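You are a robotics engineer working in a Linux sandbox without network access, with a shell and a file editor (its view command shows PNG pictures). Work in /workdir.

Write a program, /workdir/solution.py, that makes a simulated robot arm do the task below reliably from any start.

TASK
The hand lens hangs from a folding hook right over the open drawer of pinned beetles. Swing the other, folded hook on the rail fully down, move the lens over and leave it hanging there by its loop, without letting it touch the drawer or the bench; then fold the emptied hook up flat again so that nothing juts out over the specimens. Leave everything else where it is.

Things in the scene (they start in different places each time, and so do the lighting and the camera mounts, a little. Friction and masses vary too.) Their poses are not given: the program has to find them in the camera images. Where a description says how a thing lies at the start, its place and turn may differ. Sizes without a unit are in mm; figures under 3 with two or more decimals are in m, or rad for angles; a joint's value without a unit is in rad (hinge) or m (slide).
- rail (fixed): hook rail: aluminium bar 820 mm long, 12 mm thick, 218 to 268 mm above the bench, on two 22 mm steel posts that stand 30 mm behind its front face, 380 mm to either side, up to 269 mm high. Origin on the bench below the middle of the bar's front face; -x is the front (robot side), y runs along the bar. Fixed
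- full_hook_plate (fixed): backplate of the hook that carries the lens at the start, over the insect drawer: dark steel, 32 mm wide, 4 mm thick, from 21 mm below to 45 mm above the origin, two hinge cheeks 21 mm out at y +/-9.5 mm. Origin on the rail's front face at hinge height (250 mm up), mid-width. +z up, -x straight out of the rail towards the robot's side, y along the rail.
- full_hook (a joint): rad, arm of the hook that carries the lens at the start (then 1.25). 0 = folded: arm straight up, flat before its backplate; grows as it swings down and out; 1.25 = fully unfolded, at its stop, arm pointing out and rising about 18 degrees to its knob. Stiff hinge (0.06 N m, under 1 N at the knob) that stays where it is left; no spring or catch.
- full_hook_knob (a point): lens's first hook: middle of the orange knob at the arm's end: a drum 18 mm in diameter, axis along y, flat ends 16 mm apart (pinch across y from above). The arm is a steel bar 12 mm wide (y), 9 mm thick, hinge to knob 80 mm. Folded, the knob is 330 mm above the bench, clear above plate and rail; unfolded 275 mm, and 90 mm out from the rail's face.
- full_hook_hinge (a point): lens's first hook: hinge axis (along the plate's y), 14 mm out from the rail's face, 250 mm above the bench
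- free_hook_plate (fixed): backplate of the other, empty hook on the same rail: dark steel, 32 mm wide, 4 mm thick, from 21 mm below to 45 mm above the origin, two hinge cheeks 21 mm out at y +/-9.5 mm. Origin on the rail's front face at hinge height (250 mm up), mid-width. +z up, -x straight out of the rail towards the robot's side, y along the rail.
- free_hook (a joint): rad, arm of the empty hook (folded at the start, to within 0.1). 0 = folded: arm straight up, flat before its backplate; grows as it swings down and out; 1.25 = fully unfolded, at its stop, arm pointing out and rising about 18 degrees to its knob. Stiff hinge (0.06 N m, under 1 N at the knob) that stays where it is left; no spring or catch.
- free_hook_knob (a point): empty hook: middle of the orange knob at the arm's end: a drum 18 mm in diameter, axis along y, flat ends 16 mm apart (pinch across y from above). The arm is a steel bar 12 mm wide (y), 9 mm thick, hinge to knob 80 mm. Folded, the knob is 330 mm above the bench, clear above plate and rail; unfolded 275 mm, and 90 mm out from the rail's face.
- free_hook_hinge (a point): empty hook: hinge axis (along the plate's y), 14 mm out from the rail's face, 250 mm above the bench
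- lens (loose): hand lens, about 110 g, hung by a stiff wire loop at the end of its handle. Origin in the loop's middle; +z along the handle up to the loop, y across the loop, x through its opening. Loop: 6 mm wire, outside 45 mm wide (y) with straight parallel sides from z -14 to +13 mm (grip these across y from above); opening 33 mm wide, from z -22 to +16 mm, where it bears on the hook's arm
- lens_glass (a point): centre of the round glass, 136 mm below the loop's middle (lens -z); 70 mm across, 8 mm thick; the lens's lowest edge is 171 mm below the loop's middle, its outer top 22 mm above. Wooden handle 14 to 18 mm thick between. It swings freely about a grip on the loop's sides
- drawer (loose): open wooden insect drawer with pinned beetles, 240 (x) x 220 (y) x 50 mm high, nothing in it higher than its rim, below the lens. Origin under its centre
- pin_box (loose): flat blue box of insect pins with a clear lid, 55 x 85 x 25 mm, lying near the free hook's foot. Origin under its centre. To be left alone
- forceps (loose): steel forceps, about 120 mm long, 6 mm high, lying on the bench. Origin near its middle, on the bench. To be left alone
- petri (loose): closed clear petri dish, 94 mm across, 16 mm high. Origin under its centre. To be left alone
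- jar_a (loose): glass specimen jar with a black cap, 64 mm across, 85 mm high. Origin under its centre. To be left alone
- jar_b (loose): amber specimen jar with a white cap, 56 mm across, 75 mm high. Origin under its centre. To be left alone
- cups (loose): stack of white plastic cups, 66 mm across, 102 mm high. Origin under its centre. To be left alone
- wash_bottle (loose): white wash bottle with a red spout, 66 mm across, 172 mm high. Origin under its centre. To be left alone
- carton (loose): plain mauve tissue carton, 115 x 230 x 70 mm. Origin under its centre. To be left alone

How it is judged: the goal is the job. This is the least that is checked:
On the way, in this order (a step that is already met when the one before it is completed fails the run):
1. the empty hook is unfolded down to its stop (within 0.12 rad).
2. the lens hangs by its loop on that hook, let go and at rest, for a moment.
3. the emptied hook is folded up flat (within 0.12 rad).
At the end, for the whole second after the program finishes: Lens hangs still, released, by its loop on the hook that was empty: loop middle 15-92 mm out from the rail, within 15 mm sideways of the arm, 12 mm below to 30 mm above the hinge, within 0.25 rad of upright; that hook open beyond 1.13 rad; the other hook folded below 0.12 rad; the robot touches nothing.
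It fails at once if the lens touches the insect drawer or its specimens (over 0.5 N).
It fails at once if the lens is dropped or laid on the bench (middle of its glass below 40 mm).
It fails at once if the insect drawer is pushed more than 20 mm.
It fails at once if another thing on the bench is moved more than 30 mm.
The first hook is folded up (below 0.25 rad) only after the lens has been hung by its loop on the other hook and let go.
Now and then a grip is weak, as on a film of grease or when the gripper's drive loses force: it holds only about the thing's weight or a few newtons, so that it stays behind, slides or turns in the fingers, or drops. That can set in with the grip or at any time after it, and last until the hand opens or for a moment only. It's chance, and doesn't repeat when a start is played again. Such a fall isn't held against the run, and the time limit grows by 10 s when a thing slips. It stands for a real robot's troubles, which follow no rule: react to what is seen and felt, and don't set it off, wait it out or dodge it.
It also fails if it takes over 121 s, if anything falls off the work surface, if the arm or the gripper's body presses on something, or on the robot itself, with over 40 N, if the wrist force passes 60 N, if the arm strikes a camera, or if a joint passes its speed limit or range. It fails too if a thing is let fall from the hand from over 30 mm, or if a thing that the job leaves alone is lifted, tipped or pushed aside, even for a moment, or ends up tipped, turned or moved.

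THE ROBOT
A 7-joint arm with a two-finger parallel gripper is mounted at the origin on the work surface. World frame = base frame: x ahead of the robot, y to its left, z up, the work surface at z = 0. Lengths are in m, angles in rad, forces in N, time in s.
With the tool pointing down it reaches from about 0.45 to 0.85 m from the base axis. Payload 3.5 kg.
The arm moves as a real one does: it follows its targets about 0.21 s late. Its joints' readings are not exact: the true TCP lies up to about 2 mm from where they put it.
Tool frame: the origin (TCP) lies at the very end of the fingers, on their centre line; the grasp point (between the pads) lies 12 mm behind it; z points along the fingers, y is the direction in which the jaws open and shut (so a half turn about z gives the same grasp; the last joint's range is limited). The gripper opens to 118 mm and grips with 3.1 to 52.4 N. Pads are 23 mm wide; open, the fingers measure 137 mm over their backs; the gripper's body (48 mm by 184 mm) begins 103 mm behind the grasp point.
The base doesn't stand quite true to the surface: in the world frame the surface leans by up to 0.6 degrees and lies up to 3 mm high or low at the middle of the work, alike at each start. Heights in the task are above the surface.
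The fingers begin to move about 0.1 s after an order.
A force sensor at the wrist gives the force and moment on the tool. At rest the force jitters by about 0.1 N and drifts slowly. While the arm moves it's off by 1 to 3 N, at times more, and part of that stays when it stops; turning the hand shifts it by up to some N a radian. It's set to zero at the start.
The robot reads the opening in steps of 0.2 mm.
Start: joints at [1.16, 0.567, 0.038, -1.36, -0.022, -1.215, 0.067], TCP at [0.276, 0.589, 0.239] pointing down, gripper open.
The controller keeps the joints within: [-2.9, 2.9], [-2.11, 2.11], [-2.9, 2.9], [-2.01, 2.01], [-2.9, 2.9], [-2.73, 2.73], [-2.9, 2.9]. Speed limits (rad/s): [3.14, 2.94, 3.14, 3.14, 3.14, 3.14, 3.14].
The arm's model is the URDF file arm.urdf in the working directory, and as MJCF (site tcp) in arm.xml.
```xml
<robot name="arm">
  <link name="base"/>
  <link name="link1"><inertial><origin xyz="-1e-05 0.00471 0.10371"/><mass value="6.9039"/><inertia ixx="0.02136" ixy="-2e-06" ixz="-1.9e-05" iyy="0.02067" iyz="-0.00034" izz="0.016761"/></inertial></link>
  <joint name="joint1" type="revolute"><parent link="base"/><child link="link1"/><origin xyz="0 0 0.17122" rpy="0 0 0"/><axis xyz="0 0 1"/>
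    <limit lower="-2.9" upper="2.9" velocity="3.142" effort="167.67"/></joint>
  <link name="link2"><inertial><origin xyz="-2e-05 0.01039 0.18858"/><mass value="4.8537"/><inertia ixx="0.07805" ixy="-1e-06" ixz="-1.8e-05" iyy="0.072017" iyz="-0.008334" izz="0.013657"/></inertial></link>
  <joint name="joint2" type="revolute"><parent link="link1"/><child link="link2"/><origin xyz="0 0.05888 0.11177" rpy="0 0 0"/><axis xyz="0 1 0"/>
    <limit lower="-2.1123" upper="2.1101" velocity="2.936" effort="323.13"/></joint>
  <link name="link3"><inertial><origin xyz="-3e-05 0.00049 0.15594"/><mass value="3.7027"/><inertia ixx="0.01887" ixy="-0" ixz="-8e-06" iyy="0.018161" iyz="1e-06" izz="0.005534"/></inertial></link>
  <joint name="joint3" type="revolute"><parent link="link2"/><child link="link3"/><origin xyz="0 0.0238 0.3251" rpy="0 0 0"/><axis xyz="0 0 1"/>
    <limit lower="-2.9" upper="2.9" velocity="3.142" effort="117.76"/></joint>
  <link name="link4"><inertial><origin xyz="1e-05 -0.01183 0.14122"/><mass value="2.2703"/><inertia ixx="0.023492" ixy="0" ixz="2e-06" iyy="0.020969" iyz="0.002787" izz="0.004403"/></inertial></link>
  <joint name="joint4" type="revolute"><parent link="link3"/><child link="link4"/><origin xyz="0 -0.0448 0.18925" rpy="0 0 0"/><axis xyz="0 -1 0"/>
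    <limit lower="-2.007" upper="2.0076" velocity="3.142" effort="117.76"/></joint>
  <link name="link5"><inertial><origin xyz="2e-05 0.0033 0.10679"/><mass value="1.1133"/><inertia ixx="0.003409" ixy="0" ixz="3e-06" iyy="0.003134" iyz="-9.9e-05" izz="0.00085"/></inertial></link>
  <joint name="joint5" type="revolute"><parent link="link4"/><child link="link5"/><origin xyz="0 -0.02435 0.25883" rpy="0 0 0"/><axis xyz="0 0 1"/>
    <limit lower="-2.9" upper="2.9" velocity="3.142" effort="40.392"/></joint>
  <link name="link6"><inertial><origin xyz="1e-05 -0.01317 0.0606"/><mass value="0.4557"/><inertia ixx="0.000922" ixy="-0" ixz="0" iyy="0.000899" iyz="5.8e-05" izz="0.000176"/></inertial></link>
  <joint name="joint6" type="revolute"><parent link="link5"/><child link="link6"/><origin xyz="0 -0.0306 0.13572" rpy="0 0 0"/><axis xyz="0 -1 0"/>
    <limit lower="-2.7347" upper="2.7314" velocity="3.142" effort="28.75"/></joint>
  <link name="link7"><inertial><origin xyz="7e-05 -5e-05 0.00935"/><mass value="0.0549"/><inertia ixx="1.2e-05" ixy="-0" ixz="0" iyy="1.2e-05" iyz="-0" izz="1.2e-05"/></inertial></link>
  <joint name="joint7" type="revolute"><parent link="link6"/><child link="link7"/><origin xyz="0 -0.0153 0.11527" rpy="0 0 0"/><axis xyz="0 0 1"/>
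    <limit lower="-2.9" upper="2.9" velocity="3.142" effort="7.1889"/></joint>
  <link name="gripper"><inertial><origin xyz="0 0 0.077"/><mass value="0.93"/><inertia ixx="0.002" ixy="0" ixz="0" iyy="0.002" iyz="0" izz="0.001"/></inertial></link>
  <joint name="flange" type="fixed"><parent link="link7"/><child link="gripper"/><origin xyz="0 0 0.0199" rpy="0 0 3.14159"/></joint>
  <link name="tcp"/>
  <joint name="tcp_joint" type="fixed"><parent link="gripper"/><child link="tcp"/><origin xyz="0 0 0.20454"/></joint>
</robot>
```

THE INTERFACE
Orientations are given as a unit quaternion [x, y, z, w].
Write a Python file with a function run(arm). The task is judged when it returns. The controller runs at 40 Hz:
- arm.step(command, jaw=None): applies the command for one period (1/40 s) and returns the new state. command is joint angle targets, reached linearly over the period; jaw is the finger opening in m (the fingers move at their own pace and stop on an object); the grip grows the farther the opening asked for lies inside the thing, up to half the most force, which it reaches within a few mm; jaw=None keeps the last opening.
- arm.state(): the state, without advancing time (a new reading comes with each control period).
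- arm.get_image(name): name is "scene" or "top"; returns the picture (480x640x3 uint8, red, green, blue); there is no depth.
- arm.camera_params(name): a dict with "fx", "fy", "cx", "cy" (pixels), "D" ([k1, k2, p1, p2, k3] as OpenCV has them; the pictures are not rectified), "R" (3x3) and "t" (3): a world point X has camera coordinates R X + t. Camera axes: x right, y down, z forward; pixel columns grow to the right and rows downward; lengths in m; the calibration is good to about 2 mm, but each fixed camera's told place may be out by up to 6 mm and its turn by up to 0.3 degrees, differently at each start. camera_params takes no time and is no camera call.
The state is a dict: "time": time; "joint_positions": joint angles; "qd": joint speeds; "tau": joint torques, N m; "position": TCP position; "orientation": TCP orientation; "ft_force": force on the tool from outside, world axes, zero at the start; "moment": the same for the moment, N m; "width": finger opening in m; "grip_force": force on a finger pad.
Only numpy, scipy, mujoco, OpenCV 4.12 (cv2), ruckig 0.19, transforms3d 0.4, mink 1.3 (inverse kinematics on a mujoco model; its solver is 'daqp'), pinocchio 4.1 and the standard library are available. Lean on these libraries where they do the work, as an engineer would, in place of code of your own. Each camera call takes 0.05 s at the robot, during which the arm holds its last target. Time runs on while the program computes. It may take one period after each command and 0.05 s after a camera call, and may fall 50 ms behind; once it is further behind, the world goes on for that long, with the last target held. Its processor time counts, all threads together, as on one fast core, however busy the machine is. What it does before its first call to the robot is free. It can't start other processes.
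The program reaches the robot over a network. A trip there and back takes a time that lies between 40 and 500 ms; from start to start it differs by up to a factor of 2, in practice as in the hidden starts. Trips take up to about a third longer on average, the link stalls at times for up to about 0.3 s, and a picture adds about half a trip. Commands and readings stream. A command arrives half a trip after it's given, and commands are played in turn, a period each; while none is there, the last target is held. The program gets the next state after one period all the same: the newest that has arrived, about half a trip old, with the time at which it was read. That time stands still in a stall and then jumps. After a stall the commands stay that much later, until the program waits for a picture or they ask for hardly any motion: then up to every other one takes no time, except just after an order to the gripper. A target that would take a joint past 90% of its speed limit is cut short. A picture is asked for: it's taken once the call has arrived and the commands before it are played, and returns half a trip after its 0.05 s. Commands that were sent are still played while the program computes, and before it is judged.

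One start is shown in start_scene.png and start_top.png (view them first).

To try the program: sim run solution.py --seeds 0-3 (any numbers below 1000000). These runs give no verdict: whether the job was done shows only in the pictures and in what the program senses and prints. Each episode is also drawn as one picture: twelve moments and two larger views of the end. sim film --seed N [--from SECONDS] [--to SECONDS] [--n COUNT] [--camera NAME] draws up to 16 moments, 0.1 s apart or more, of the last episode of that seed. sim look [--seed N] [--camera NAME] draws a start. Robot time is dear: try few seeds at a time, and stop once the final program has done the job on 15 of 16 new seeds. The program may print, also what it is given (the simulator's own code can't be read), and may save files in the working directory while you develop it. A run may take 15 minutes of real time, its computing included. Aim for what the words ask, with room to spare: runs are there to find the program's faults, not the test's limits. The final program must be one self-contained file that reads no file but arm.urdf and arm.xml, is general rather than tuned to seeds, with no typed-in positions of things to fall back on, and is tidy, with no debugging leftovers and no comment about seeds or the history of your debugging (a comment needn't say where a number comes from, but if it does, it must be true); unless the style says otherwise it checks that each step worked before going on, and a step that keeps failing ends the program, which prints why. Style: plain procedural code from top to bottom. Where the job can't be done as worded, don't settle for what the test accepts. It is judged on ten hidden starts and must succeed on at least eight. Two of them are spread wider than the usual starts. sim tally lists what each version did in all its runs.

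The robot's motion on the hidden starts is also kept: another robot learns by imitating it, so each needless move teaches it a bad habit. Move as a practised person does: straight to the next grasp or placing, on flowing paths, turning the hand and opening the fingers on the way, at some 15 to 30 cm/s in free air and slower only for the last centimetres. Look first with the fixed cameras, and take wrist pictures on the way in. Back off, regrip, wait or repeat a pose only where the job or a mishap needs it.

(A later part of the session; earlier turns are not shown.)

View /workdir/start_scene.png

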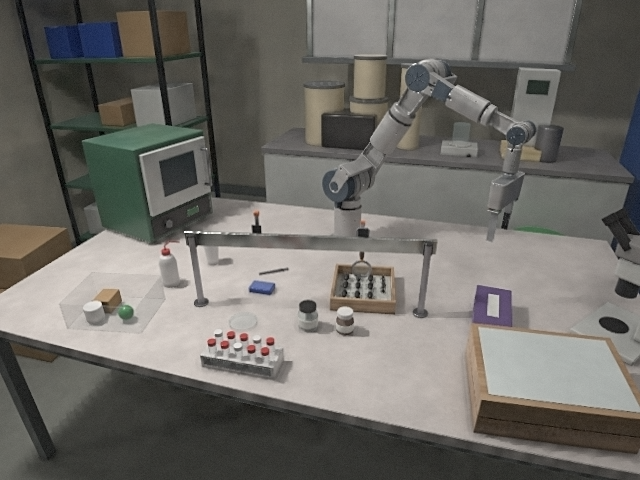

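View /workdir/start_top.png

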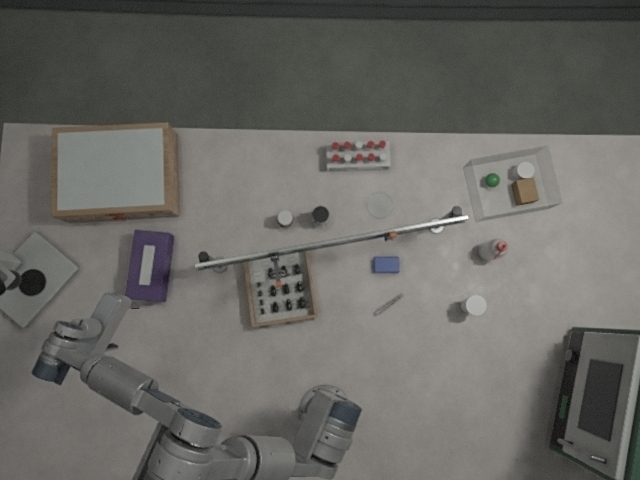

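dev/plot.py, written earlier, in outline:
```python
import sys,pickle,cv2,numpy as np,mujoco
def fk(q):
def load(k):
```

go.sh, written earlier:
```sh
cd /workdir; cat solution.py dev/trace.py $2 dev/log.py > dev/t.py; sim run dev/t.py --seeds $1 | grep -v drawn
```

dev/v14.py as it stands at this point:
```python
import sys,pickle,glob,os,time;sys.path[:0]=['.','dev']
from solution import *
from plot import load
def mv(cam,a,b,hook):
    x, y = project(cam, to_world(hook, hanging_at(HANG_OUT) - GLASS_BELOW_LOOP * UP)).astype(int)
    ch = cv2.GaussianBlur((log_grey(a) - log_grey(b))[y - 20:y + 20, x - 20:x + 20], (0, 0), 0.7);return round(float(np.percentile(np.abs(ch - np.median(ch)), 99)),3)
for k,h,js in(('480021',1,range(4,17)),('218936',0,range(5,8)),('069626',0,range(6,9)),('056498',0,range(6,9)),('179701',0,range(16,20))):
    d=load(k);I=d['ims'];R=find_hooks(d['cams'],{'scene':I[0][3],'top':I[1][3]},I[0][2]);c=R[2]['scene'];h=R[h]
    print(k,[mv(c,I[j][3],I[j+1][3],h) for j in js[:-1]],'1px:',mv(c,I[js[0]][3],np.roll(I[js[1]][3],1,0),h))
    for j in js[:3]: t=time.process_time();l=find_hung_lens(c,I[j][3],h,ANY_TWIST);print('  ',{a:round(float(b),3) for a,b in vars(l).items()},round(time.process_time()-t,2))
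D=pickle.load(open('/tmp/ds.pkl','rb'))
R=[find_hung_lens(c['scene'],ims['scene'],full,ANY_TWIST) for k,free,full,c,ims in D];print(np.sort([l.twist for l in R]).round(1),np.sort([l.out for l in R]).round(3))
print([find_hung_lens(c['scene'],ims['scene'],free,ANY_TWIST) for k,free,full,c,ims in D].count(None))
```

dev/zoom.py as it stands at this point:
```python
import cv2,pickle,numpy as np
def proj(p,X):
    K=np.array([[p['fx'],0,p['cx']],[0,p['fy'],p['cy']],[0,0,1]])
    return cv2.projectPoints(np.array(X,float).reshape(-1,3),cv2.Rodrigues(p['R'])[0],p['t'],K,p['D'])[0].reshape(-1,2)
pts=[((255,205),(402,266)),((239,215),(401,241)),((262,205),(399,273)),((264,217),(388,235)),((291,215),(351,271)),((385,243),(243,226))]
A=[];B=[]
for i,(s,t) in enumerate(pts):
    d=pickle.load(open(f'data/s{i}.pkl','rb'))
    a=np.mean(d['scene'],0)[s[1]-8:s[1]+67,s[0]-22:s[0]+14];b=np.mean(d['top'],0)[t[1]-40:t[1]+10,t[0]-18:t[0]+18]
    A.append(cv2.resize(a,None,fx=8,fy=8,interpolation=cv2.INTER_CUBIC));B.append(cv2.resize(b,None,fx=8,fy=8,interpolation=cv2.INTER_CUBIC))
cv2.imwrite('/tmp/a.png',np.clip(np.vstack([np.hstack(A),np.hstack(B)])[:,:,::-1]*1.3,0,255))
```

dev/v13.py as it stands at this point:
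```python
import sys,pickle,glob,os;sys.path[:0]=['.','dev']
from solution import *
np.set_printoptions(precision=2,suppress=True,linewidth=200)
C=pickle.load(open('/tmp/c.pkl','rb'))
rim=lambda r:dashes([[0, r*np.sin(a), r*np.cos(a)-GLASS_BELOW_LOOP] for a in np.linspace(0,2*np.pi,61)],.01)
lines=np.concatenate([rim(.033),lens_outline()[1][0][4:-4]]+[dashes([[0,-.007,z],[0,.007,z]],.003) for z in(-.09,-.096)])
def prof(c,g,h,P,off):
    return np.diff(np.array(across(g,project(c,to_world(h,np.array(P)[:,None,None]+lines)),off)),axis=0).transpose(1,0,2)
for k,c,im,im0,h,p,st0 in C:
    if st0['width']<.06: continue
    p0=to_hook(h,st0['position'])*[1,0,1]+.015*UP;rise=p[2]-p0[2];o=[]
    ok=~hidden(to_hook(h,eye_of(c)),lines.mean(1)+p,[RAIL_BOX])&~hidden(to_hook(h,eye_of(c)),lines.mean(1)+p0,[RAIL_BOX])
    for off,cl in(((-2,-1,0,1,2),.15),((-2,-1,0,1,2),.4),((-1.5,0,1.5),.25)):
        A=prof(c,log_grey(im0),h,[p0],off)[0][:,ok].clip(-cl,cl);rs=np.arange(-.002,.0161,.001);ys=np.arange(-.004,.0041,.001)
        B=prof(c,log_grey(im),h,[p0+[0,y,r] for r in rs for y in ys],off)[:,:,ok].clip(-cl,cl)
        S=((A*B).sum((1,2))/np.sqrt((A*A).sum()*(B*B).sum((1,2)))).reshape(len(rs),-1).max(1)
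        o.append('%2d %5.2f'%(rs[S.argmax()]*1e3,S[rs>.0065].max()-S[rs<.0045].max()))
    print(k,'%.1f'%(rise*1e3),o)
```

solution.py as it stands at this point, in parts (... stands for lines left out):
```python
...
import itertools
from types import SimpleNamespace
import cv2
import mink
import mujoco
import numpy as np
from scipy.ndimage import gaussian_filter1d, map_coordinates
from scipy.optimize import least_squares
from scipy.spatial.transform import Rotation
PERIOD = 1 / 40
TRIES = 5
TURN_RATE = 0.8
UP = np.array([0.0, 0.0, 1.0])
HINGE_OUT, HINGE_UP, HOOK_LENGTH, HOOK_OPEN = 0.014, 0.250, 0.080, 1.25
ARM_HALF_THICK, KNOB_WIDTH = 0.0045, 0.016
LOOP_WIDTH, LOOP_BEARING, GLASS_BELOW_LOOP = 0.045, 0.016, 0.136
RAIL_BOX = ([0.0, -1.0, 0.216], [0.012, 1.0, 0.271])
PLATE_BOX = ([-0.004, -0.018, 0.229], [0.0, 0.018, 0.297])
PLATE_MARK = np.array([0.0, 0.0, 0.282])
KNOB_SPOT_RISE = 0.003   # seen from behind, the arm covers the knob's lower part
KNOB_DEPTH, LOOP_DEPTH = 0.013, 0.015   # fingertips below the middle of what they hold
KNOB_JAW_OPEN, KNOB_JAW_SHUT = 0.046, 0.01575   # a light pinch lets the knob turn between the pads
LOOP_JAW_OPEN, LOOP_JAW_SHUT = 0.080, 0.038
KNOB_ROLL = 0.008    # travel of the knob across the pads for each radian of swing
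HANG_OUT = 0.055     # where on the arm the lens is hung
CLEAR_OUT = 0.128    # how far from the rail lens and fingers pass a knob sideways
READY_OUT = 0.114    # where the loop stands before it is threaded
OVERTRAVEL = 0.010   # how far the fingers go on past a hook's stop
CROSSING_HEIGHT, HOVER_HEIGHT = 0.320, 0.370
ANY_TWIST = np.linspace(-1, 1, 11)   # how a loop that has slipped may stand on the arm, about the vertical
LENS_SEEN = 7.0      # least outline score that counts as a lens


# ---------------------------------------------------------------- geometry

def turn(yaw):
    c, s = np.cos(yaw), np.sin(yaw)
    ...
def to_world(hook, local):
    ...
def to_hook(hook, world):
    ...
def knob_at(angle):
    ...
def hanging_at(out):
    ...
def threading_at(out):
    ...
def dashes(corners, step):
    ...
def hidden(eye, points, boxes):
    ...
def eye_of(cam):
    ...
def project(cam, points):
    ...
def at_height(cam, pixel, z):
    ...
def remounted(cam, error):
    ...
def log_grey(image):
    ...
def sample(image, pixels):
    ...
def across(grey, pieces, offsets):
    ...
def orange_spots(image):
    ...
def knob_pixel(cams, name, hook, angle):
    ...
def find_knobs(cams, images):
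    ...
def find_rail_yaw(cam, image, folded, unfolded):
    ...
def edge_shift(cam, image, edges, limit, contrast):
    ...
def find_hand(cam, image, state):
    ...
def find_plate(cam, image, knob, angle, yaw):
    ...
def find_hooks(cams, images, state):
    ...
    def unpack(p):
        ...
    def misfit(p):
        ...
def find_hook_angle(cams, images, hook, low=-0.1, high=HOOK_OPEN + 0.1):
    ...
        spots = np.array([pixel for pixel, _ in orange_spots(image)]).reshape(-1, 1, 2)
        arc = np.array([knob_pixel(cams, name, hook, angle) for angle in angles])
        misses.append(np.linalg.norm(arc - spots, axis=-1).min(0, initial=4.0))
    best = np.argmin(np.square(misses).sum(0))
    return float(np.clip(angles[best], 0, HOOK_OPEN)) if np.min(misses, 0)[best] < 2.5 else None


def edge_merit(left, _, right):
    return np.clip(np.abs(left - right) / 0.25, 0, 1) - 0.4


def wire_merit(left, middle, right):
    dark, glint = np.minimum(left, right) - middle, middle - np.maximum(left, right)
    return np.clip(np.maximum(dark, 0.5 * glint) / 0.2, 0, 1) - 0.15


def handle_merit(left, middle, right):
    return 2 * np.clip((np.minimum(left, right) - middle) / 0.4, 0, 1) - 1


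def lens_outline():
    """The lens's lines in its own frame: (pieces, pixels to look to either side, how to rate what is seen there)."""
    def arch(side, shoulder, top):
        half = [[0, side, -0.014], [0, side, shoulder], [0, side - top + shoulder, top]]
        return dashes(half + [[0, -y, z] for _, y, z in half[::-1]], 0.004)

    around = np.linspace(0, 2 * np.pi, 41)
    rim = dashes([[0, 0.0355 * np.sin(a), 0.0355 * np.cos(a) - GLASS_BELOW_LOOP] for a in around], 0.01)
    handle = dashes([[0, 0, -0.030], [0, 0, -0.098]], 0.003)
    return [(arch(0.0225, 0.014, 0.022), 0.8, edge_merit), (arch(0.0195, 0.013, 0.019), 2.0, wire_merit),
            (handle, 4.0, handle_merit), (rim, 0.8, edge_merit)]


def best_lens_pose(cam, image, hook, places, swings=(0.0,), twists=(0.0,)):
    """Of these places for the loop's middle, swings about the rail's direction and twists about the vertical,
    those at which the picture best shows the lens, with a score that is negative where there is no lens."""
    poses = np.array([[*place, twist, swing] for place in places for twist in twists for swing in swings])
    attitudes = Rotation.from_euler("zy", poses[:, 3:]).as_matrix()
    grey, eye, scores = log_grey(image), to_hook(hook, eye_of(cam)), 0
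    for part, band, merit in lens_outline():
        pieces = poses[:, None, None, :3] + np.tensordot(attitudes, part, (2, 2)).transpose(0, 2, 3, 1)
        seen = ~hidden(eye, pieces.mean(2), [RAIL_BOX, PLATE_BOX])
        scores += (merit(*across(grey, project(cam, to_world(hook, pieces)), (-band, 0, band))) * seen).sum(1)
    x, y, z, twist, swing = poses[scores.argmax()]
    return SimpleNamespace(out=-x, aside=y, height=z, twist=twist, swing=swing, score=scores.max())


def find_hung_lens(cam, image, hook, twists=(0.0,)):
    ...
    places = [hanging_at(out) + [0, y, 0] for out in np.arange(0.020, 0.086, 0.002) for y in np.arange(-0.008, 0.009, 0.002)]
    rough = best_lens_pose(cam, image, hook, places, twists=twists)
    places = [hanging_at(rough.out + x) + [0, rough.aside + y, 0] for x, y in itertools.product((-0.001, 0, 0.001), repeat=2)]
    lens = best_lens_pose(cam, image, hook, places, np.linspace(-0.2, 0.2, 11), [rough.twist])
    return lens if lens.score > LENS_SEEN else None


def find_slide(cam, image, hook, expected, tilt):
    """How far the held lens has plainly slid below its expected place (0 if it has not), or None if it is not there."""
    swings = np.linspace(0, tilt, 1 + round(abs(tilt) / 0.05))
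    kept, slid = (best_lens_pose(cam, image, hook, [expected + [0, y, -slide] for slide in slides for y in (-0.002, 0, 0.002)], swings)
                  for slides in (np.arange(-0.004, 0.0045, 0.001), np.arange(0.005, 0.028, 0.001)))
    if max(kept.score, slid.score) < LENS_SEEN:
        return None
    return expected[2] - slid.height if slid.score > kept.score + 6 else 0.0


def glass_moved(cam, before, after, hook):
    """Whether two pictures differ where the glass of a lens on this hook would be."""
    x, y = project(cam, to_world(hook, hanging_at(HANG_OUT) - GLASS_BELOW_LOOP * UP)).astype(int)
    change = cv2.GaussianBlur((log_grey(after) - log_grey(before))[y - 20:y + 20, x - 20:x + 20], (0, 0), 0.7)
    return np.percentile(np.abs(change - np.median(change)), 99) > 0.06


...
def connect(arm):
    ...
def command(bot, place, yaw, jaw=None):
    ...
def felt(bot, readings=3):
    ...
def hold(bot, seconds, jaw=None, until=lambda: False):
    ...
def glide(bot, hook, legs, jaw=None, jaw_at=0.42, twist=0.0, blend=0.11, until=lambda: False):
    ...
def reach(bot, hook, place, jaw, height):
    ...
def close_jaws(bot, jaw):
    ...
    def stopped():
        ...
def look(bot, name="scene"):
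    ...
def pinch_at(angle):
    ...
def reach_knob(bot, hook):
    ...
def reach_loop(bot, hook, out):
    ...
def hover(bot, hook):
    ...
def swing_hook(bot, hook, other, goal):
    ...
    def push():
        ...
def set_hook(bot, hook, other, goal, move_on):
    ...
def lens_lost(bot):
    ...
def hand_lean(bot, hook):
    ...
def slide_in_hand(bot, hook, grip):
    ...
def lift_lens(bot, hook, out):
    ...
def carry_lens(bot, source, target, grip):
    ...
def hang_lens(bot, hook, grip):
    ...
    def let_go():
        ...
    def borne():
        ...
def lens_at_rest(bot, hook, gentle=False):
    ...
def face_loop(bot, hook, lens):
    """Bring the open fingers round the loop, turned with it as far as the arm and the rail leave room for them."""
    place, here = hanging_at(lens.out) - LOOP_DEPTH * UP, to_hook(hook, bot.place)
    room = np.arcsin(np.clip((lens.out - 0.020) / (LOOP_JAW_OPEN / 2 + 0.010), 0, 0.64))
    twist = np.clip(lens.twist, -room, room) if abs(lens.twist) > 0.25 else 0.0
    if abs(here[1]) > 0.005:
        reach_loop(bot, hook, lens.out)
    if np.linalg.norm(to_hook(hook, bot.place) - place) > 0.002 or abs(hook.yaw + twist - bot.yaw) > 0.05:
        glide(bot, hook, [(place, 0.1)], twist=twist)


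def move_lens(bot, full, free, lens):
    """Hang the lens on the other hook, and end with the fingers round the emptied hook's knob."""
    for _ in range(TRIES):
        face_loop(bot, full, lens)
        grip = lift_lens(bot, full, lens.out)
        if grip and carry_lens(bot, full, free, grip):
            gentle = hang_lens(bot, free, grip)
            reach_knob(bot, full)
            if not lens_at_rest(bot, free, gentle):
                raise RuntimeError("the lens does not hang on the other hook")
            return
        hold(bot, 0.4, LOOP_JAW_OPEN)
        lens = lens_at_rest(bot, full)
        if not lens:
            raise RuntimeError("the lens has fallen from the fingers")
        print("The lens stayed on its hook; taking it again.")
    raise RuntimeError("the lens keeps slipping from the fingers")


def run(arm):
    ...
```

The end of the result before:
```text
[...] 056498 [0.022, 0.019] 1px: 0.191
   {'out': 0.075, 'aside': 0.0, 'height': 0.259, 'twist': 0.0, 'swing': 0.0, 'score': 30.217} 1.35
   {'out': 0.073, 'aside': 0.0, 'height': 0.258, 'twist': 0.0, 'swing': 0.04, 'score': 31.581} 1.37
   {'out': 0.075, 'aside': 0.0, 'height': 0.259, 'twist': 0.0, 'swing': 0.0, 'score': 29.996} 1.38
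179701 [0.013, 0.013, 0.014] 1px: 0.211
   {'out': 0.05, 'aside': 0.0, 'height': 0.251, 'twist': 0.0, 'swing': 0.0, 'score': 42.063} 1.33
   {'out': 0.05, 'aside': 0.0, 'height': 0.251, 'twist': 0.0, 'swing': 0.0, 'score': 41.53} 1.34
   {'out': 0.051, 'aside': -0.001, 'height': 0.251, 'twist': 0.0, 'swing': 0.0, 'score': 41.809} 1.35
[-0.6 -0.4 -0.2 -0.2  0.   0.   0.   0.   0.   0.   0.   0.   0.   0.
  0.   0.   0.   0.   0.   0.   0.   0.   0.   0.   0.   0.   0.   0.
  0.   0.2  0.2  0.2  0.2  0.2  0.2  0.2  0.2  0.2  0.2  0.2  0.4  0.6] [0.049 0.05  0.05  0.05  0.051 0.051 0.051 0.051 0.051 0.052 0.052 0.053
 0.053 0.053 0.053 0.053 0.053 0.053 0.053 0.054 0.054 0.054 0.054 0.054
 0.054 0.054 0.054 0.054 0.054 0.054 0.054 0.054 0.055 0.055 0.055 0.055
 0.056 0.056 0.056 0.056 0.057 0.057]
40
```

```bash
cd /workdir; python - <<'E'
s=open('solution.py').read()
def rep(a,b):
    global s
    assert s.count(a)==1,a
    s=s.replace(a,b)
def cut(a,b,new):
    global s
    i=s.index(a);j=s.index(b);s=s[:i]+new+s[j:]
cut('def best_lens_pose','def find_slide','''def best_lens_pose(cam, image, hook, places, swings=(0.0,), twist=0.0):
    """Of these places for the loop's middle and swings about the rail's direction, those at which the picture
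    best shows a lens with this twist about the vertical, and a score that is negative where there is no lens."""
    places, swings = np.repeat(places, len(swings), 0), np.tile(swings, len(places))
    attitudes = Rotation.from_rotvec(np.outer(swings, [0, 1, 0])).as_matrix() @ turn(twist)
    grey, eye, scores = log_grey(image), to_hook(hook, eye_of(cam)), 0
    for part, band, merit in lens_outline():
        pieces = places[:, None, None] + np.tensordot(attitudes, part, (2, 2)).transpose(0, 2, 3, 1)
        seen = ~hidden(eye, pieces.mean(2), [RAIL_BOX, PLATE_BOX])
        scores += (merit(*across(grey, project(cam, to_world(hook, pieces)), (-band, 0, band))) * seen).sum(1)
    best = scores.argmax()
    x, y, z = places[best]
    return SimpleNamespace(out=-x, aside=y, height=z, swing=swings[best], twist=twist, score=scores[best])


def find_hung_lens(cam, image, hook, twists=(0.0,)):
    """How a lens hangs on this hook, or None. It counts as twisted only where that fits plainly better."""
    fits = []
    for twist in twists:
        play = max(1, round((0.0195 * np.cos(twist) - 0.011) / 0.002))   # a twisted loop has less room on the arm
        places = [hanging_at(out) + [0, 0.002 * y, 0] for out in np.arange(0.020, 0.086, 0.002) for y in range(-play, play + 1)]
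        fits.append(best_lens_pose(cam, image, hook, places, twist=twist))
    rough = max(fits, key=lambda fit: fit.score - 3 * (abs(fit.twist) > 0.01))
    places = [hanging_at(rough.out + x) + [0, rough.aside + y, 0] for x, y in itertools.product((-0.001, 0, 0.001), repeat=2)]
    lens = best_lens_pose(cam, image, hook, places, np.linspace(-0.2, 0.2, 11), rough.twist)
    return lens if lens.score > LENS_SEEN else None


''')
rep('99) > 0.06','99) > 0.09')
open('solution.py','w').write(s)
E
OMP_NUM_THREADS=1 python dev/v14.py | cut -c1-200
cat > dev/fault3.py <<'E'

_lift=lift_lens;_n=[0]
def lift_lens(bot,hook,out):
    _n[0]+=1
    if _n[0]>1: return _lift(bot,hook,out)
    tw=.8*(1 if int(abs(bot.cams['top']['R'][0,0])*1e5)%2 else -1)*SIGN;print('  TWIST',tw)
    close_jaws(bot,LOOP_JAW_SHUT);p=to_hook(hook,bot.place)
    glide(bot,hook,[(p+.008*UP,.05)]);glide(bot,hook,[(p+.003*UP,.05)],twist=tw);hold(bot,.4);hold(bot,.5,.06)
    glide(bot,hook,[(p,.05)],jaw=.08,jaw_at=.2)
    return None
SIGN=1
E
sh dev/go.sh 209,213,207,9 dev/fault3.py | cut -c1-130
```

```text
480021 [0.081, 0.124, 0.035, 0.026, 0.029, 0.028, 0.036, 0.039, 0.037, 0.053, 0.054, 0.084] 1px: 0.309
   {'out': 0.042, 'aside': -0.002, 'height': 0.248, 'swing': 0.12, 'twist': -0.8, 'score': 33.478} 0.34
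   {'out': 0.043, 'aside': -0.003, 'height': 0.248, 'swing': 0.0, 'twist': -1.0, 'score': 31.932} 0.37
   {'out': 0.045, 'aside': -0.003, 'height': 0.249, 'swing': 0.12, 'twist': -0.8, 'score': 29.625} 0.56
218936 [0.082, 0.014] 1px: 0.212
   {'out': 0.055, 'aside': 0.001, 'height': 0.252, 'swing': 0.0, 'twist': 0.0, 'score': 26.712} 0.39
   {'out': 0.055, 'aside': 0.0, 'height': 0.252, 'swing': 0.04, 'twist': 0.0, 'score': 21.049} 0.35
   {'out': 0.055, 'aside': -0.001, 'height': 0.252, 'swing': 0.04, 'twist': 0.0, 'score': 21.482} 0.48
069626 [0.017, 0.014] 1px: 0.201
   {'out': 0.049, 'aside': 0.003, 'height': 0.25, 'swing': 0.08, 'twist': 0.0, 'score': 29.468} 0.53
   {'out': 0.049, 'aside': 0.003, 'height': 0.25, 'swing': 0.08, 'twist': 0.0, 'score': 29.394} 0.38
   {'out': 0.049, 'aside': 0.003, 'height': 0.25, 'swing': 0.08, 'twist': 0.0, 'score': 29.482} 0.41
056498 [0.022, 0.019] 1px: 0.191
   {'out': 0.075, 'aside': 0.0, 'height': 0.259, 'swing': 0.0, 'twist': 0.0, 'score': 30.217} 0.34
   {'out': 0.073, 'aside': 0.0, 'height': 0.258, 'swing': 0.04, 'twist': 0.0, 'score': 31.581} 0.32
   {'out': 0.075, 'aside': 0.0, 'height': 0.259, 'swing': 0.0, 'twist': 0.0, 'score': 29.996} 0.55
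179701 [0.013, 0.013, 0.014] 1px: 0.211
   {'out': 0.05, 'aside': 0.0, 'height': 0.251, 'swing': 0.0, 'twist': 0.0, 'score': 42.063} 0.56
   {'out': 0.05, 'aside': 0.0, 'height': 0.251, 'swing': 0.0, 'twist': 0.0, 'score': 41.53} 0.49
   {'out': 0.051, 'aside': -0.001, 'height': 0.251, 'swing': 0.0, 'twist': 0.0, 'score': 41.809} 0.32
[0.  0.  0.  0.  0.  0.  0.  0.  0.  0.  0.  0.  0.  0.  0.  0.  0.  0.
 0.  0.  0.  0.  0.  0.  0.  0.  0.  0.  0.  0.  0.  0.  0.  0.  0.  0.
 0.  0.  0.  0.  0.  0.6] [0.049 0.05  0.05  0.05  0.051 0.051 0.051 0.052 0.052 0.053 0.053 0.053
 0.053 0.053 0.053 0.053 0.053 0.053 0.053 0.054 0.054 0.054 0.054 0.054
 0.054 0.054 0.054 0.054 0.054 0.054 0.054 0.054 0.054 0.054 0.055 0.055
 0.056 0.056 0.057 0.057 0.057 0.058]
42
seed 209: ran (40.93 s, 1.1 s of it while the program computed)
  peaks (forces smoothed over 0.04 s; joint_speed as a share of its limit): {'wrist_N': 20.94, 'joint_speed': 0.33}
  printed:
      find_hooks ([ 0.5799  0.1028 -0.0008] yaw -0.197 a 0.080, [ 0.5082 -0.2559 -0.0016] yaw -0.197 a 1.250, ) 
      find_hung_lens out 0.057 asi -0.003 hei 0.253 swi -0.040 twi 0.000 sco 27.936 
      close_jaws 0.0160 grip 8.2 F [ 1.8 15.9  5.4]
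      swing_hook (True, True) 
      find_hook_angle 1.2400 
      TWIST -0.8
      close_jaws 0.0442 grip 26.2 F [ 0.7 -0.4  0.3]
      glass_moved False 
      glass_moved False 
      find_hung_lens out 0.042 asi 0.003 hei 0.248 swi 0.120 twi -0.800 sco 35.674 
    The lens stayed on its hook; taking it again.
      close_jaws 0.0381 grip 0.0 F [ 0.3 -0.3  0.2]
      glass_moved False 
      glass_moved False 
      find_hung_lens out 0.046 asi 0.004 hei 0.249 swi 0.000 twi -0.600 sco 23.847 
    The lens stayed on its hook; taking it again.
      close_jaws 0.0386 grip 21.6 F [ 3.3 -0.9 -1.6]
      glass_moved True 
      glass_moved True 
      glass_moved False 
      glass_moved True 
      glass_moved True 
      glass_moved True 
      glass_moved True 
      glass_moved True 
      glass_moved True 
      glass_moved True 
      glass_moved True 
      glass_moved True 
      glass_moved True 
      glass_moved True 
      glass_moved False 
      glass_moved False 
      find_hung_lens out 0.043 asi -0.002 hei 0.248 swi 0.000 twi -1.000 sco 32.989 
    The lens stayed on its hook; taking it again.
      close_jaws 0.0381 grip 3.5 F [1.1 2.8 0.2]
      glass_moved True 
      glass_moved False 
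      glass_moved True 
      glass_moved True 
      glass_moved True 
      glass_moved True 
      glass_moved True 
      glass_moved False 
      glass_moved False 
      find_hung_lens out 0.043 asi -0.003 hei 0.248 swi 0.000 twi -1.000 sco 39.970 
    The lens stayed on its hook; taking it again.
      close_jaws 0.0383 grip 10.3 F [ 1.3 -0.7  0.4]
      glass_moved True 
      glass_moved True 
      glass_moved True 
      glass_moved True 
      glass_moved True 
      glass_moved True 
      glass_moved True 
      glass_moved True 
      glass_moved True 
      glass_moved True 
      glass_moved False 
      glass_moved True 
      glass_moved True 
      glass_moved False 
      glass_moved False 
      find_hung_lens out 0.051 asi -0.007 hei 0.251 swi 0.000 twi -0.600 sco 27.203 
    The lens stayed on its hook; taking it again.
    Stopped: the lens keeps slipping from the fingers.
    LOG 480021
seed 213: ran (42.01 s, 0.39 s of it while the program computed)
  peaks (forces smoothed over 0.04 s; joint_speed as a share of its limit): {'wrist_N': 14.91, 'joint_speed': 0.33}
  printed:
      find_hooks ([ 0.5909 -0.1904  0.001 ] yaw -0.033 a 0.050, [ 0.6042  0.2094 -0.0007] yaw -0.033 a 1.250, ) 
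      find_hung_lens out 0.057 asi 0.000 hei 0.253 swi 0.000 twi 0.000 sco 32.490 
      close_jaws 0.0160 grip 7.3 F [0.3 0.4 1.3]
      swing_hook (True, True) 
      find_hook_angle 1.2400 
      TWIST -0.8
      close_jaws 0.0442 grip 26.2 F [0.8 0.4 0.3]
      glass_moved True 
      glass_moved True 
      glass_moved True 
      glass_moved True 
      glass_moved False 
      glass_moved True 
      glass_moved True 
      glass_moved True 
      glass_moved True 
      glass_moved True 
      glass_moved True 
      glass_moved True 
      glass_moved True 
      glass_moved True 
      glass_moved True 
      glass_moved True 
      glass_moved True 
      glass_moved True 
      glass_moved False 
      glass_moved False 
      find_hung_lens out 0.060 asi -0.004 hei 0.254 swi 0.000 twi -0.600 sco 18.266 
    The lens stayed on its hook; taking it again.
      close_jaws 0.0440 grip 26.1 F [ 0.9 -0.2 -1. ]
      find_slide 0.0000 19.9 19.0
      find_slide 0.0000 35.1 22.5
      hang_lens True grip 9.6 [ 0.0003 -0.0001 -0.0038]
      find_hung_lens out 0.051 asi -0.004 hei 0.251 swi 0.000 twi 0.000 sco 25.982 
      close_jaws 0.0160 grip 7.9 F [-0.5  7.1  0.4]
      swing_hook (True, True) 
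      find_hook_angle 0.0000 
    Done: the lens hangs on the other hook and the emptied hook is folded.
    LOG 069626
seed 207: ran (44.92 s, 0.5 s of it while the program computed)
  peaks (forces smoothed over 0.04 s; joint_speed as a share of its limit): {'wrist_N': 17.45, 'joint_speed': 0.33}
  printed:
      find_hooks ([ 0.5202  0.2265 -0.0013] yaw 0.033 a -0.001, [ 0.5297 -0.0567 -0.0002] yaw 0.033 a 1.250, ) 
      find_hung_lens out 0.057 asi -0.003 hei 0.253 swi 0.000 twi 0.000 sco 24.864 
      close_jaws 0.0160 grip 5.7 F [-1.6 10.3  5.9]
      swing_hook (True, True) 
      find_hook_angle 1.2200 
      TWIST -0.8
      close_jaws 0.0440 grip 26.1 F [ 0.1 -0.2  0.1]
      glass_moved True 
      glass_moved True 
      glass_moved True 
      glass_moved True 
      glass_moved True 
      glass_moved True 
      glass_moved True 
      glass_moved True 
      glass_moved True 
      glass_moved False 
      glass_moved False 
      find_hung_lens out 0.054 asi -0.002 hei 0.252 swi 0.000 twi -0.800 sco 18.210 
    The lens stayed on its hook; taking it again.
      close_jaws 0.0444 grip 26.0 F [-0.2 -0.4 -0.2]
      find_slide 0.0000 16.8 18.6
      glass_moved True 
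      glass_moved True 
      glass_moved False 
      glass_moved True 
      glass_moved True 
      glass_moved True 
      glass_moved True 
      glass_moved True 
      glass_moved False 
      glass_moved False 
      find_hung_lens out 0.056 asi -0.002 hei 0.253 swi 0.040 twi -1.000 sco 19.234 
    The lens stayed on its hook; taking it again.
      close_jaws 0.0430 grip 25.9 F [-0.7 -0.4 -0.9]
      find_slide 0.0000 17.4 10.3
      find_slide 0.0000 19.4 9.2
      hang_lens True grip 0.9 [ 0.0005  0.0003 -0.0022]
      find_hung_lens out 0.053 asi -0.002 hei 0.252 swi 0.000 twi 0.000 sco 24.561 
      close_jaws 0.0160 grip 8.0 F [-1.2  0.4  1.2]
      swing_hook (True, True) 
      find_hook_angle 0.0000 
    Done: the lens hangs on the other hook and the emptied hook is folded.
    LOG 073230
seed 9: ran (43.29 s, 0.38 s of it while the program computed)
  peaks (forces smoothed over 0.04 s; joint_speed as a share of its limit): {'wrist_N': 13.51, 'joint_speed': 0.33}
  printed:
      find_hooks ([ 0.5424 -0.1231 -0.0028] yaw 0.111 a 0.088, [ 0.501   0.2472 -0.0023] yaw 0.111 a 1.250, ) 
      find_hung_lens out 0.054 asi 0.001 hei 0.252 swi 0.000 twi 0.000 sco 37.375 
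      close_jaws 0.0160 grip 7.5 F [-0.6 -0.3  1.2]
      swing_hook (True, True) 
      find_hook_angle 1.2500 
      TWIST 0.8
      close_jaws 0.0442 grip 26.2 F [-0.3  0.1 -0.2]
      glass_moved True 
      glass_moved True 
      glass_moved True 
      glass_moved True 
      glass_moved True 
      glass_moved True 
      glass_moved True 
      glass_moved False 
      glass_moved True 
      glass_moved True 
      glass_moved True 
      glass_moved True 
      glass_moved False 
      glass_moved True 
      glass_moved True 
      glass_moved True 
      glass_moved True 
      glass_moved True 
      glass_moved False 
      glass_moved True 
      glass_moved False 
      glass_moved False 
      find_hung_lens out 0.054 asi 0.002 hei 0.252 swi 0.000 twi 0.600 sco 25.203 
    The lens stayed on its hook; taking it again.
      close_jaws 0.0445 grip 26.1 F [ 0.8 -0.6  1.5]
      find_slide 0.0000 29.6 34.3
      find_slide 0.0000 39.0 20.0
      hang_lens True grip 2.5 [ 0.0012 -0.0008 -0.0013]
      find_hung_lens out 0.052 asi 0.001 hei 0.251 swi 0.000 twi 0.000 sco 41.512 
      close_jaws 0.0160 grip 7.4 F [-0.5  1.2  0.4]
      swing_hook (True, True) 
      find_hook_angle 0.0200 
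    Done: the lens hangs on the other hook and the emptied hook is folded.
    LOG 356683
4 run
```

```bash
cd /workdir; python - <<'E'
s=open('solution.py').read()
def rep(a,b):
    global s
    assert s.count(a)==1,a
    s=s.replace(a,b)
def cut(a,b,new):
    global s
    i=s.index(a);j=s.index(b);s=s[:i]+new+s[j:]
rep('def edge_merit(left, _, right):\n    return np.clip(np.abs(left - right)','def edge_merit(inside, outside):\n    return np.clip(np.abs(inside - outside)')
cut('def lens_outline','def best_lens_pose','''def lens_outline():
    """Centre lines of the lens's parts in its own frame: (pieces, pixels to look outward of them, how to rate what is seen)."""
    half = [[0, 0.0195, -0.014], [0, 0.0195, 0.013], [0, 0.013, 0.019]]
    loop = dashes([[0, -y, z] for _, y, z in half] + half[::-1], 0.004)
    rim = dashes([[0, 0.032 * np.sin(a), 0.032 * np.cos(a) - GLASS_BELOW_LOOP] for a in np.linspace(0, 2 * np.pi, 41)], 0.01)
    handle = dashes([[0, 0, -0.030], [0, 0, -0.098]], 0.003)
    return [(loop, (0.2, 1.8), edge_merit), (loop, (-2, 0, 2), wire_merit),
            (handle, (-4, 0, 4), handle_merit), (rim, (0.4, 2.0), edge_merit)]


''')
rep('''    for part, band, merit in lens_outline():
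''','''    outward = np.sign((eye - places[0]) @ turn(twist)[:, 0])
    for part, offsets, merit in lens_outline():
''')
rep('(-band, 0, band))) * seen','outward * np.array(offsets))) * seen')
open('solution.py','w').write(s)
E
cat > dev/v15.py <<'E'
import sys,pickle,glob,os,time;sys.path[:0]=['.','dev']
from solution import *
from plot import load
np.set_printoptions(precision=3,suppress=True,linewidth=200)
D=pickle.load(open('/tmp/ds.pkl','rb'))
for tw in((0.,),ANY_TWIST):
    R=[find_hung_lens(c['scene'],ims['scene'],full,tw) for k,free,full,c,ims in D]
    for a in('out','twist','swing','score'): print(a,np.sort([getattr(l,a) for l in R])[[0,1,2,3,21,-4,-3,-2,-1]])
    print([find_hung_lens(c['scene'],ims['scene'],free,tw) for k,free,full,c,ims in D].count(None))
T=[]
for k in('480021','069626','073230','356683'):
    d=load(k);I=d['ims'];free,full,c=find_hooks(d['cams'],{'scene':I[0][3],'top':I[1][3]},I[0][2]);c=c['scene']
    for j in range(3,len(I)):
        if I[j][2]['width']>.07 and (j+1==len(I) or I[j+1][1]!=I[j][1]):
            l=find_hung_lens(c,I[j][3],full,ANY_TWIST);print(k,j,{a:round(float(b),3) for a,b in vars(l).items()})
            o=project(c,to_world(full,hanging_at(.054))).astype(int)-[18,20]
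            im=cv2.resize(I[j][3][o[1]:o[1]+72,o[0]:o[0]+32,::-1],None,fx=6,fy=6,interpolation=cv2.INTER_CUBIC);T.append([im.copy(),im])
            for part,_,_ in lens_outline():
                for p in project(c,to_world(full,part.mean(1)@turn(l.twist).T+[-l.out,l.aside,l.height])): cv2.circle(im,tuple(((p-o+.5)*6).astype(int).tolist()),1,(0,255,0),-1)
cv2.imwrite('/tmp/a.png',np.hstack([np.vstack(t) for t in T]))
for k,c,im,im0,h,p,_ in pickle.load(open('/tmp/c.pkl','rb')):
    S=np.array([best_lens_pose(c,im,h,[p+[0,y,-s] for y in (-.002,0,.002)]).score for s in np.arange(-.004,.0281,.001)]);print(k,S.argmax()-4,'%.1f'%(S[:9].max()-S[9:].max()),end=' | ')
E
python dev/v15.py
```

View /tmp/a.png

```text
out [0.05  0.051 0.051 0.052 0.054 0.057 0.057 0.057 0.058]
twist [0. 0. 0. 0. 0. 0. 0. 0. 0.]
swing [-0.08 -0.04 -0.04  0.    0.    0.04  0.04  0.04  0.04]
score [16.752 18.436 19.923 20.688 31.865 37.204 39.356 40.03  41.795]
42
out [0.05  0.051 0.051 0.051 0.054 0.057 0.057 0.057 0.058]
twist [-0.2  0.   0.   0.   0.   0.   0.   0.4  0.6]
swing [-0.08 -0.04  0.    0.    0.    0.04  0.04  0.04  0.04]
score [16.752 18.436 19.923 20.688 32.241 37.972 39.356 40.03  41.795]
42
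480021 5 {'out': 0.045, 'aside': 0.001, 'height': 0.249, 'swing': 0.04, 'twist': -0.8, 'score': 38.694}
480021 8 {'out': 0.048, 'aside': 0.002, 'height': 0.25, 'swing': 0.0, 'twist': -0.8, 'score': 31.293}
480021 25 {'out': 0.04, 'aside': 0.001, 'height': 0.247, 'swing': 0.04, 'twist': -0.8, 'score': 35.779}
480021 35 {'out': 0.043, 'aside': -0.002, 'height': 0.248, 'swing': 0.04, 'twist': -0.8, 'score': 41.497}
480021 51 {'out': 0.038, 'aside': -0.001, 'height': 0.247, 'swing': 0.04, 'twist': -0.8, 'score': 35.001}
069626 23 {'out': 0.06, 'aside': -0.004, 'height': 0.254, 'swing': 0.0, 'twist': -0.6, 'score': 17.103}
073230 14 {'out': 0.054, 'aside': -0.003, 'height': 0.252, 'swing': 0.04, 'twist': -0.8, 'score': 16.249}
073230 26 {'out': 0.037, 'aside': -0.001, 'height': 0.246, 'swing': -0.08, 'twist': -1.0, 'score': 17.789}
356683 25 {'out': 0.061, 'aside': 0.003, 'height': 0.254, 'swing': 0.0, 'twist': 1.0, 'score': 25.88}
423826 0 2.4 | 239059 5 -0.7 | 279808 3 5.1 | 041679 0 12.2 | 230623 -1 14.8 | 025122 2 10.8 | 356683 10 -8.4 | 356683 -1 3.9 | 091419 11 -17.2 | 091419 2 4.8 | 018718 1 10.8 | 018718 2 7.7 | 258621 2 4.5 | 484839 -1 8.8 | 404616 2 1.6 | 154160 2 1.7 | 218936 6 -2.3 | 060326 0 6.7 | 151495 3 5.6 | 165614 0 3.7 | 409026 2 0.1 | 057630 3 0.5 | 485670 4 0.9 | 454018 2 4.7 | 073230 2 3.1 | 161975 2 3.3 | 109744 2 4.6 | 480021 6 -2.6 | 112101 9 -1.1 | 112101 9 -0.1 | 322901 -1 4.2 | 432617 0 1.2 | 069626 3 3.5 | 056498 -3 11.5 |
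```

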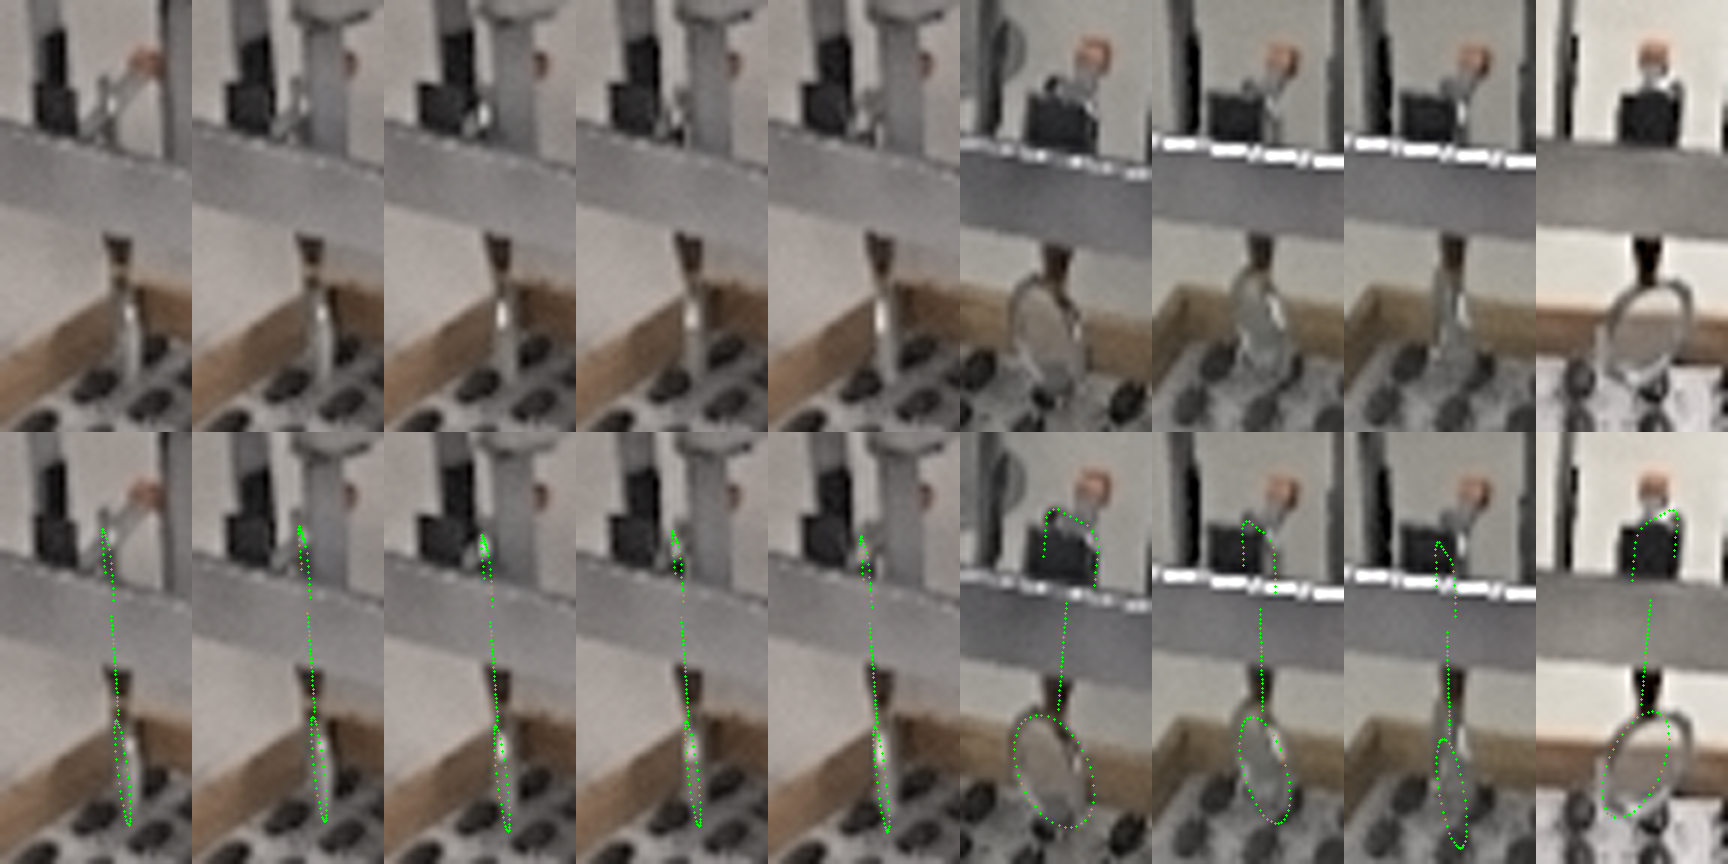

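```bash
cd /workdir; python - <<'E'
s=open('solution.py').read()
def rep(a,b):
    global s
    assert s.count(a)==1,a
    s=s.replace(a,b)
rep('''        hold(bot, 0.4, LOOP_JAW_OPEN)
        lens = lens_at_rest(bot, full)
''','''        lost_at = min(-to_hook(full, bot.state["position"])[0], 0.075)
        hold(bot, 0.4, LOOP_JAW_OPEN)
        lens = lens_at_rest(bot, full)
''')
rep('''        print("The lens stayed on its hook''','''        if abs(lens.twist) > TWISTED:   # seen nearly edge on, its place on the arm is better judged from where it was lost
            lens.out = 0.25 * lens.out + 0.75 * lost_at
        print("The lens stayed on its hook''')
rep('if abs(lens.twist) > 0.25 else','if abs(lens.twist) > TWISTED else')
rep('LENS_SEEN = 7.0 ','TWISTED = 0.25       # beyond this twist the hand is turned with the loop\nLENS_SEEN = 7.0 ')
open('solution.py','w').write(s)
t=open('dev/trace.py').read().replace(' glass_moved','');open('dev/trace.py','w').write(t)
E
sh dev/go.sh 209,2 dev/fault3.py | cut -c1-130; sed -i 's/^SIGN=1/SIGN=-1/' dev/fault3.py; sh dev/go.sh 207,213 dev/fault3.py | cut -c1-130
```

```text
seed 209: ran (38.01 s, 0.2 s of it while the program computed)
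  peaks (forces smoothed over 0.04 s; joint_speed as a share of its limit): {'wrist_N': 20.94, 'joint_speed': 0.33}
  printed:
      find_hooks ([ 0.5799  0.1028 -0.0008] yaw -0.197 a 0.080, [ 0.5082 -0.2559 -0.0016] yaw -0.197 a 1.250, ) 
      find_hung_lens out 0.053 asi -0.001 hei 0.252 swi 0.000 twi 0.000 sco 29.350 
      close_jaws 0.0160 grip 8.2 F [ 1.8 15.9  5.4]
      swing_hook (True, True) 
      find_hook_angle 1.2400 
      TWIST -0.8
      close_jaws 0.0442 grip 26.2 F [ 0.8 -0.4  0.3]
      find_hung_lens out 0.052 asi -0.003 hei 0.251 swi 0.040 twi -1.000 sco 31.596 
    The lens stayed on its hook; taking it again.
      close_jaws 0.0447 grip 26.1 F [ 2.  -0.5  1.1]
      find_slide 0.0000 25.2 23.6
      find_slide 0.0000 21.0 12.4
      hang_lens True grip 12.3 [ 0.0007  0.0002 -0.002 ]
      find_hung_lens out 0.052 asi -0.006 hei 0.251 swi 0.040 twi 0.000 sco 21.181 
      close_jaws 0.0160 grip 7.6 F [-0.1  2.3  2. ]
      swing_hook (True, True) 
      find_hook_angle 0.0000 
    Done: the lens hangs on the other hook and the emptied hook is folded.
    LOG 480021
seed 2: ran (45.58 s, 0.5 s of it while the program computed)
  peaks (forces smoothed over 0.04 s; joint_speed as a share of its limit): {'wrist_N': 19.29, 'joint_speed': 0.33}
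  printed:
      find_hooks ([ 0.5727  0.0892 -0.0023] yaw -0.162 a 0.042, [ 0.5187 -0.2418 -0.0022] yaw -0.162 a 1.250, ) 
      find_hung_lens out 0.054 asi 0.001 hei 0.252 swi 0.040 twi 0.000 sco 41.860 
      close_jaws 0.0160 grip 6.1 F [0.  8.7 2.9]
      swing_hook (True, True) 
      find_hook_angle 1.2200 
      TWIST -0.8
      close_jaws 0.0442 grip 26.2 F [-0.  -0.5  0.2]
      find_hung_lens out 0.055 asi -0.002 hei 0.252 swi -0.080 twi -1.000 sco 49.283 
    The lens stayed on its hook; taking it again.
      close_jaws 0.0451 grip 26.1 F [ 0.3 -0.  -0.1]
      find_slide 0.0000 17.1 22.3
      find_hung_lens out 0.055 asi -0.003 hei 0.252 swi 0.000 twi -1.000 sco 28.543 
    The lens stayed on its hook; taking it again.
      close_jaws 0.0428 grip 25.8 F [-0.6 -0.7 -0.9]
      find_slide 0.0000 22.0 18.1
      find_slide 0.0000 31.6 23.7
      hang_lens True grip 6.4 [ 0.0007  0.0004 -0.0021]
      find_hung_lens out 0.053 asi -0.004 hei 0.252 swi 0.040 twi 0.000 sco 31.229 
      close_jaws 0.0160 grip 7.3 F [-1.3 -4.3  0.2]
      swing_hook (True, True) 
      find_hook_angle 0.0000 
    Done: the lens hangs on the other hook and the emptied hook is folded.
    LOG 041679
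2 run
seed 207: ran (41.68 s, 0.42 s of it while the program computed)
  peaks (forces smoothed over 0.04 s; joint_speed as a share of its limit): {'wrist_N': 17.45, 'joint_speed': 0.33}
  printed:
      find_hooks ([ 0.5202  0.2265 -0.0013] yaw 0.033 a -0.001, [ 0.5297 -0.0567 -0.0002] yaw 0.033 a 1.250, ) 
      find_hung_lens out 0.058 asi -0.003 hei 0.253 swi 0.000 twi 0.000 sco 23.383 
      close_jaws 0.0160 grip 5.7 F [-1.6 10.5  6.1]
      swing_hook (True, True) 
      find_hook_angle 1.2200 
      TWIST 0.8
      close_jaws 0.0440 grip 26.2 F [ 0.2 -0.1  0.1]
      find_hung_lens out 0.061 asi 0.003 hei 0.254 swi 0.000 twi 1.000 sco 31.539 
    The lens stayed on its hook; taking it again.
      close_jaws 0.0445 grip 26.0 F [ 0.2  0.  -0.1]
      find_slide 0.0000 25.5 19.8
      find_slide 0.0000 18.3 15.8
      hang_lens True grip 7.6 [0.0022 0.0012 0.0007]
      find_hung_lens out 0.050 asi 0.001 hei 0.251 swi 0.000 twi 0.000 sco 24.940 
      close_jaws 0.0160 grip 7.8 F [-1.3  4.4  1.2]
      swing_hook (True, True) 
      find_hook_angle 0.0000 
    Done: the lens hangs on the other hook and the emptied hook is folded.
    LOG 073230
seed 213: ran (44.75 s, 1.09 s of it while the program computed)
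  peaks (forces smoothed over 0.04 s; joint_speed as a share of its limit): {'wrist_N': 14.66, 'joint_speed': 0.33}
  printed:
      find_hooks ([ 0.5909 -0.1904  0.001 ] yaw -0.033 a 0.050, [ 0.6042  0.2094 -0.0007] yaw -0.033 a 1.250, ) 
      find_hung_lens out 0.057 asi 0.000 hei 0.253 swi 0.000 twi 0.000 sco 32.064 
      close_jaws 0.0160 grip 7.3 F [0.3 0.4 1.3]
      swing_hook (True, True) 
      find_hook_angle 1.2400 
      TWIST 0.8
      close_jaws 0.0442 grip 26.2 F [0.7 0.5 0.3]
      find_hung_lens out 0.047 asi 0.003 hei 0.250 swi 0.080 twi 1.000 sco 26.812 
    The lens stayed on its hook; taking it again.
      close_jaws 0.0381 grip 0.4 F [-0.4 -0.7  0.5]
      find_hung_lens out 0.045 asi 0.002 hei 0.249 swi 0.040 twi 0.800 sco 24.468 
    The lens stayed on its hook; taking it again.
      close_jaws 0.0381 grip 0.0 F [ 0.   0.1 -0. ]
      find_hung_lens out 0.045 asi 0.002 hei 0.249 swi 0.040 twi 0.800 sco 26.493 
    The lens stayed on its hook; taking it again.
      close_jaws 0.0381 grip 0.0 F [-0.   0.3 -0. ]
      find_hung_lens out 0.046 asi 0.002 hei 0.249 swi 0.000 twi 0.800 sco 24.784 
    The lens stayed on its hook; taking it again.
      close_jaws 0.0381 grip 0.0 F [ 0.1  0.3 -0.1]
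      find_hung_lens out 0.046 asi 0.002 hei 0.249 swi 0.000 twi 0.800 sco 22.846 
    The lens stayed on its hook; taking it again.
    Stopped: the lens keeps slipping from the fingers.
    LOG 069626
2 run
```

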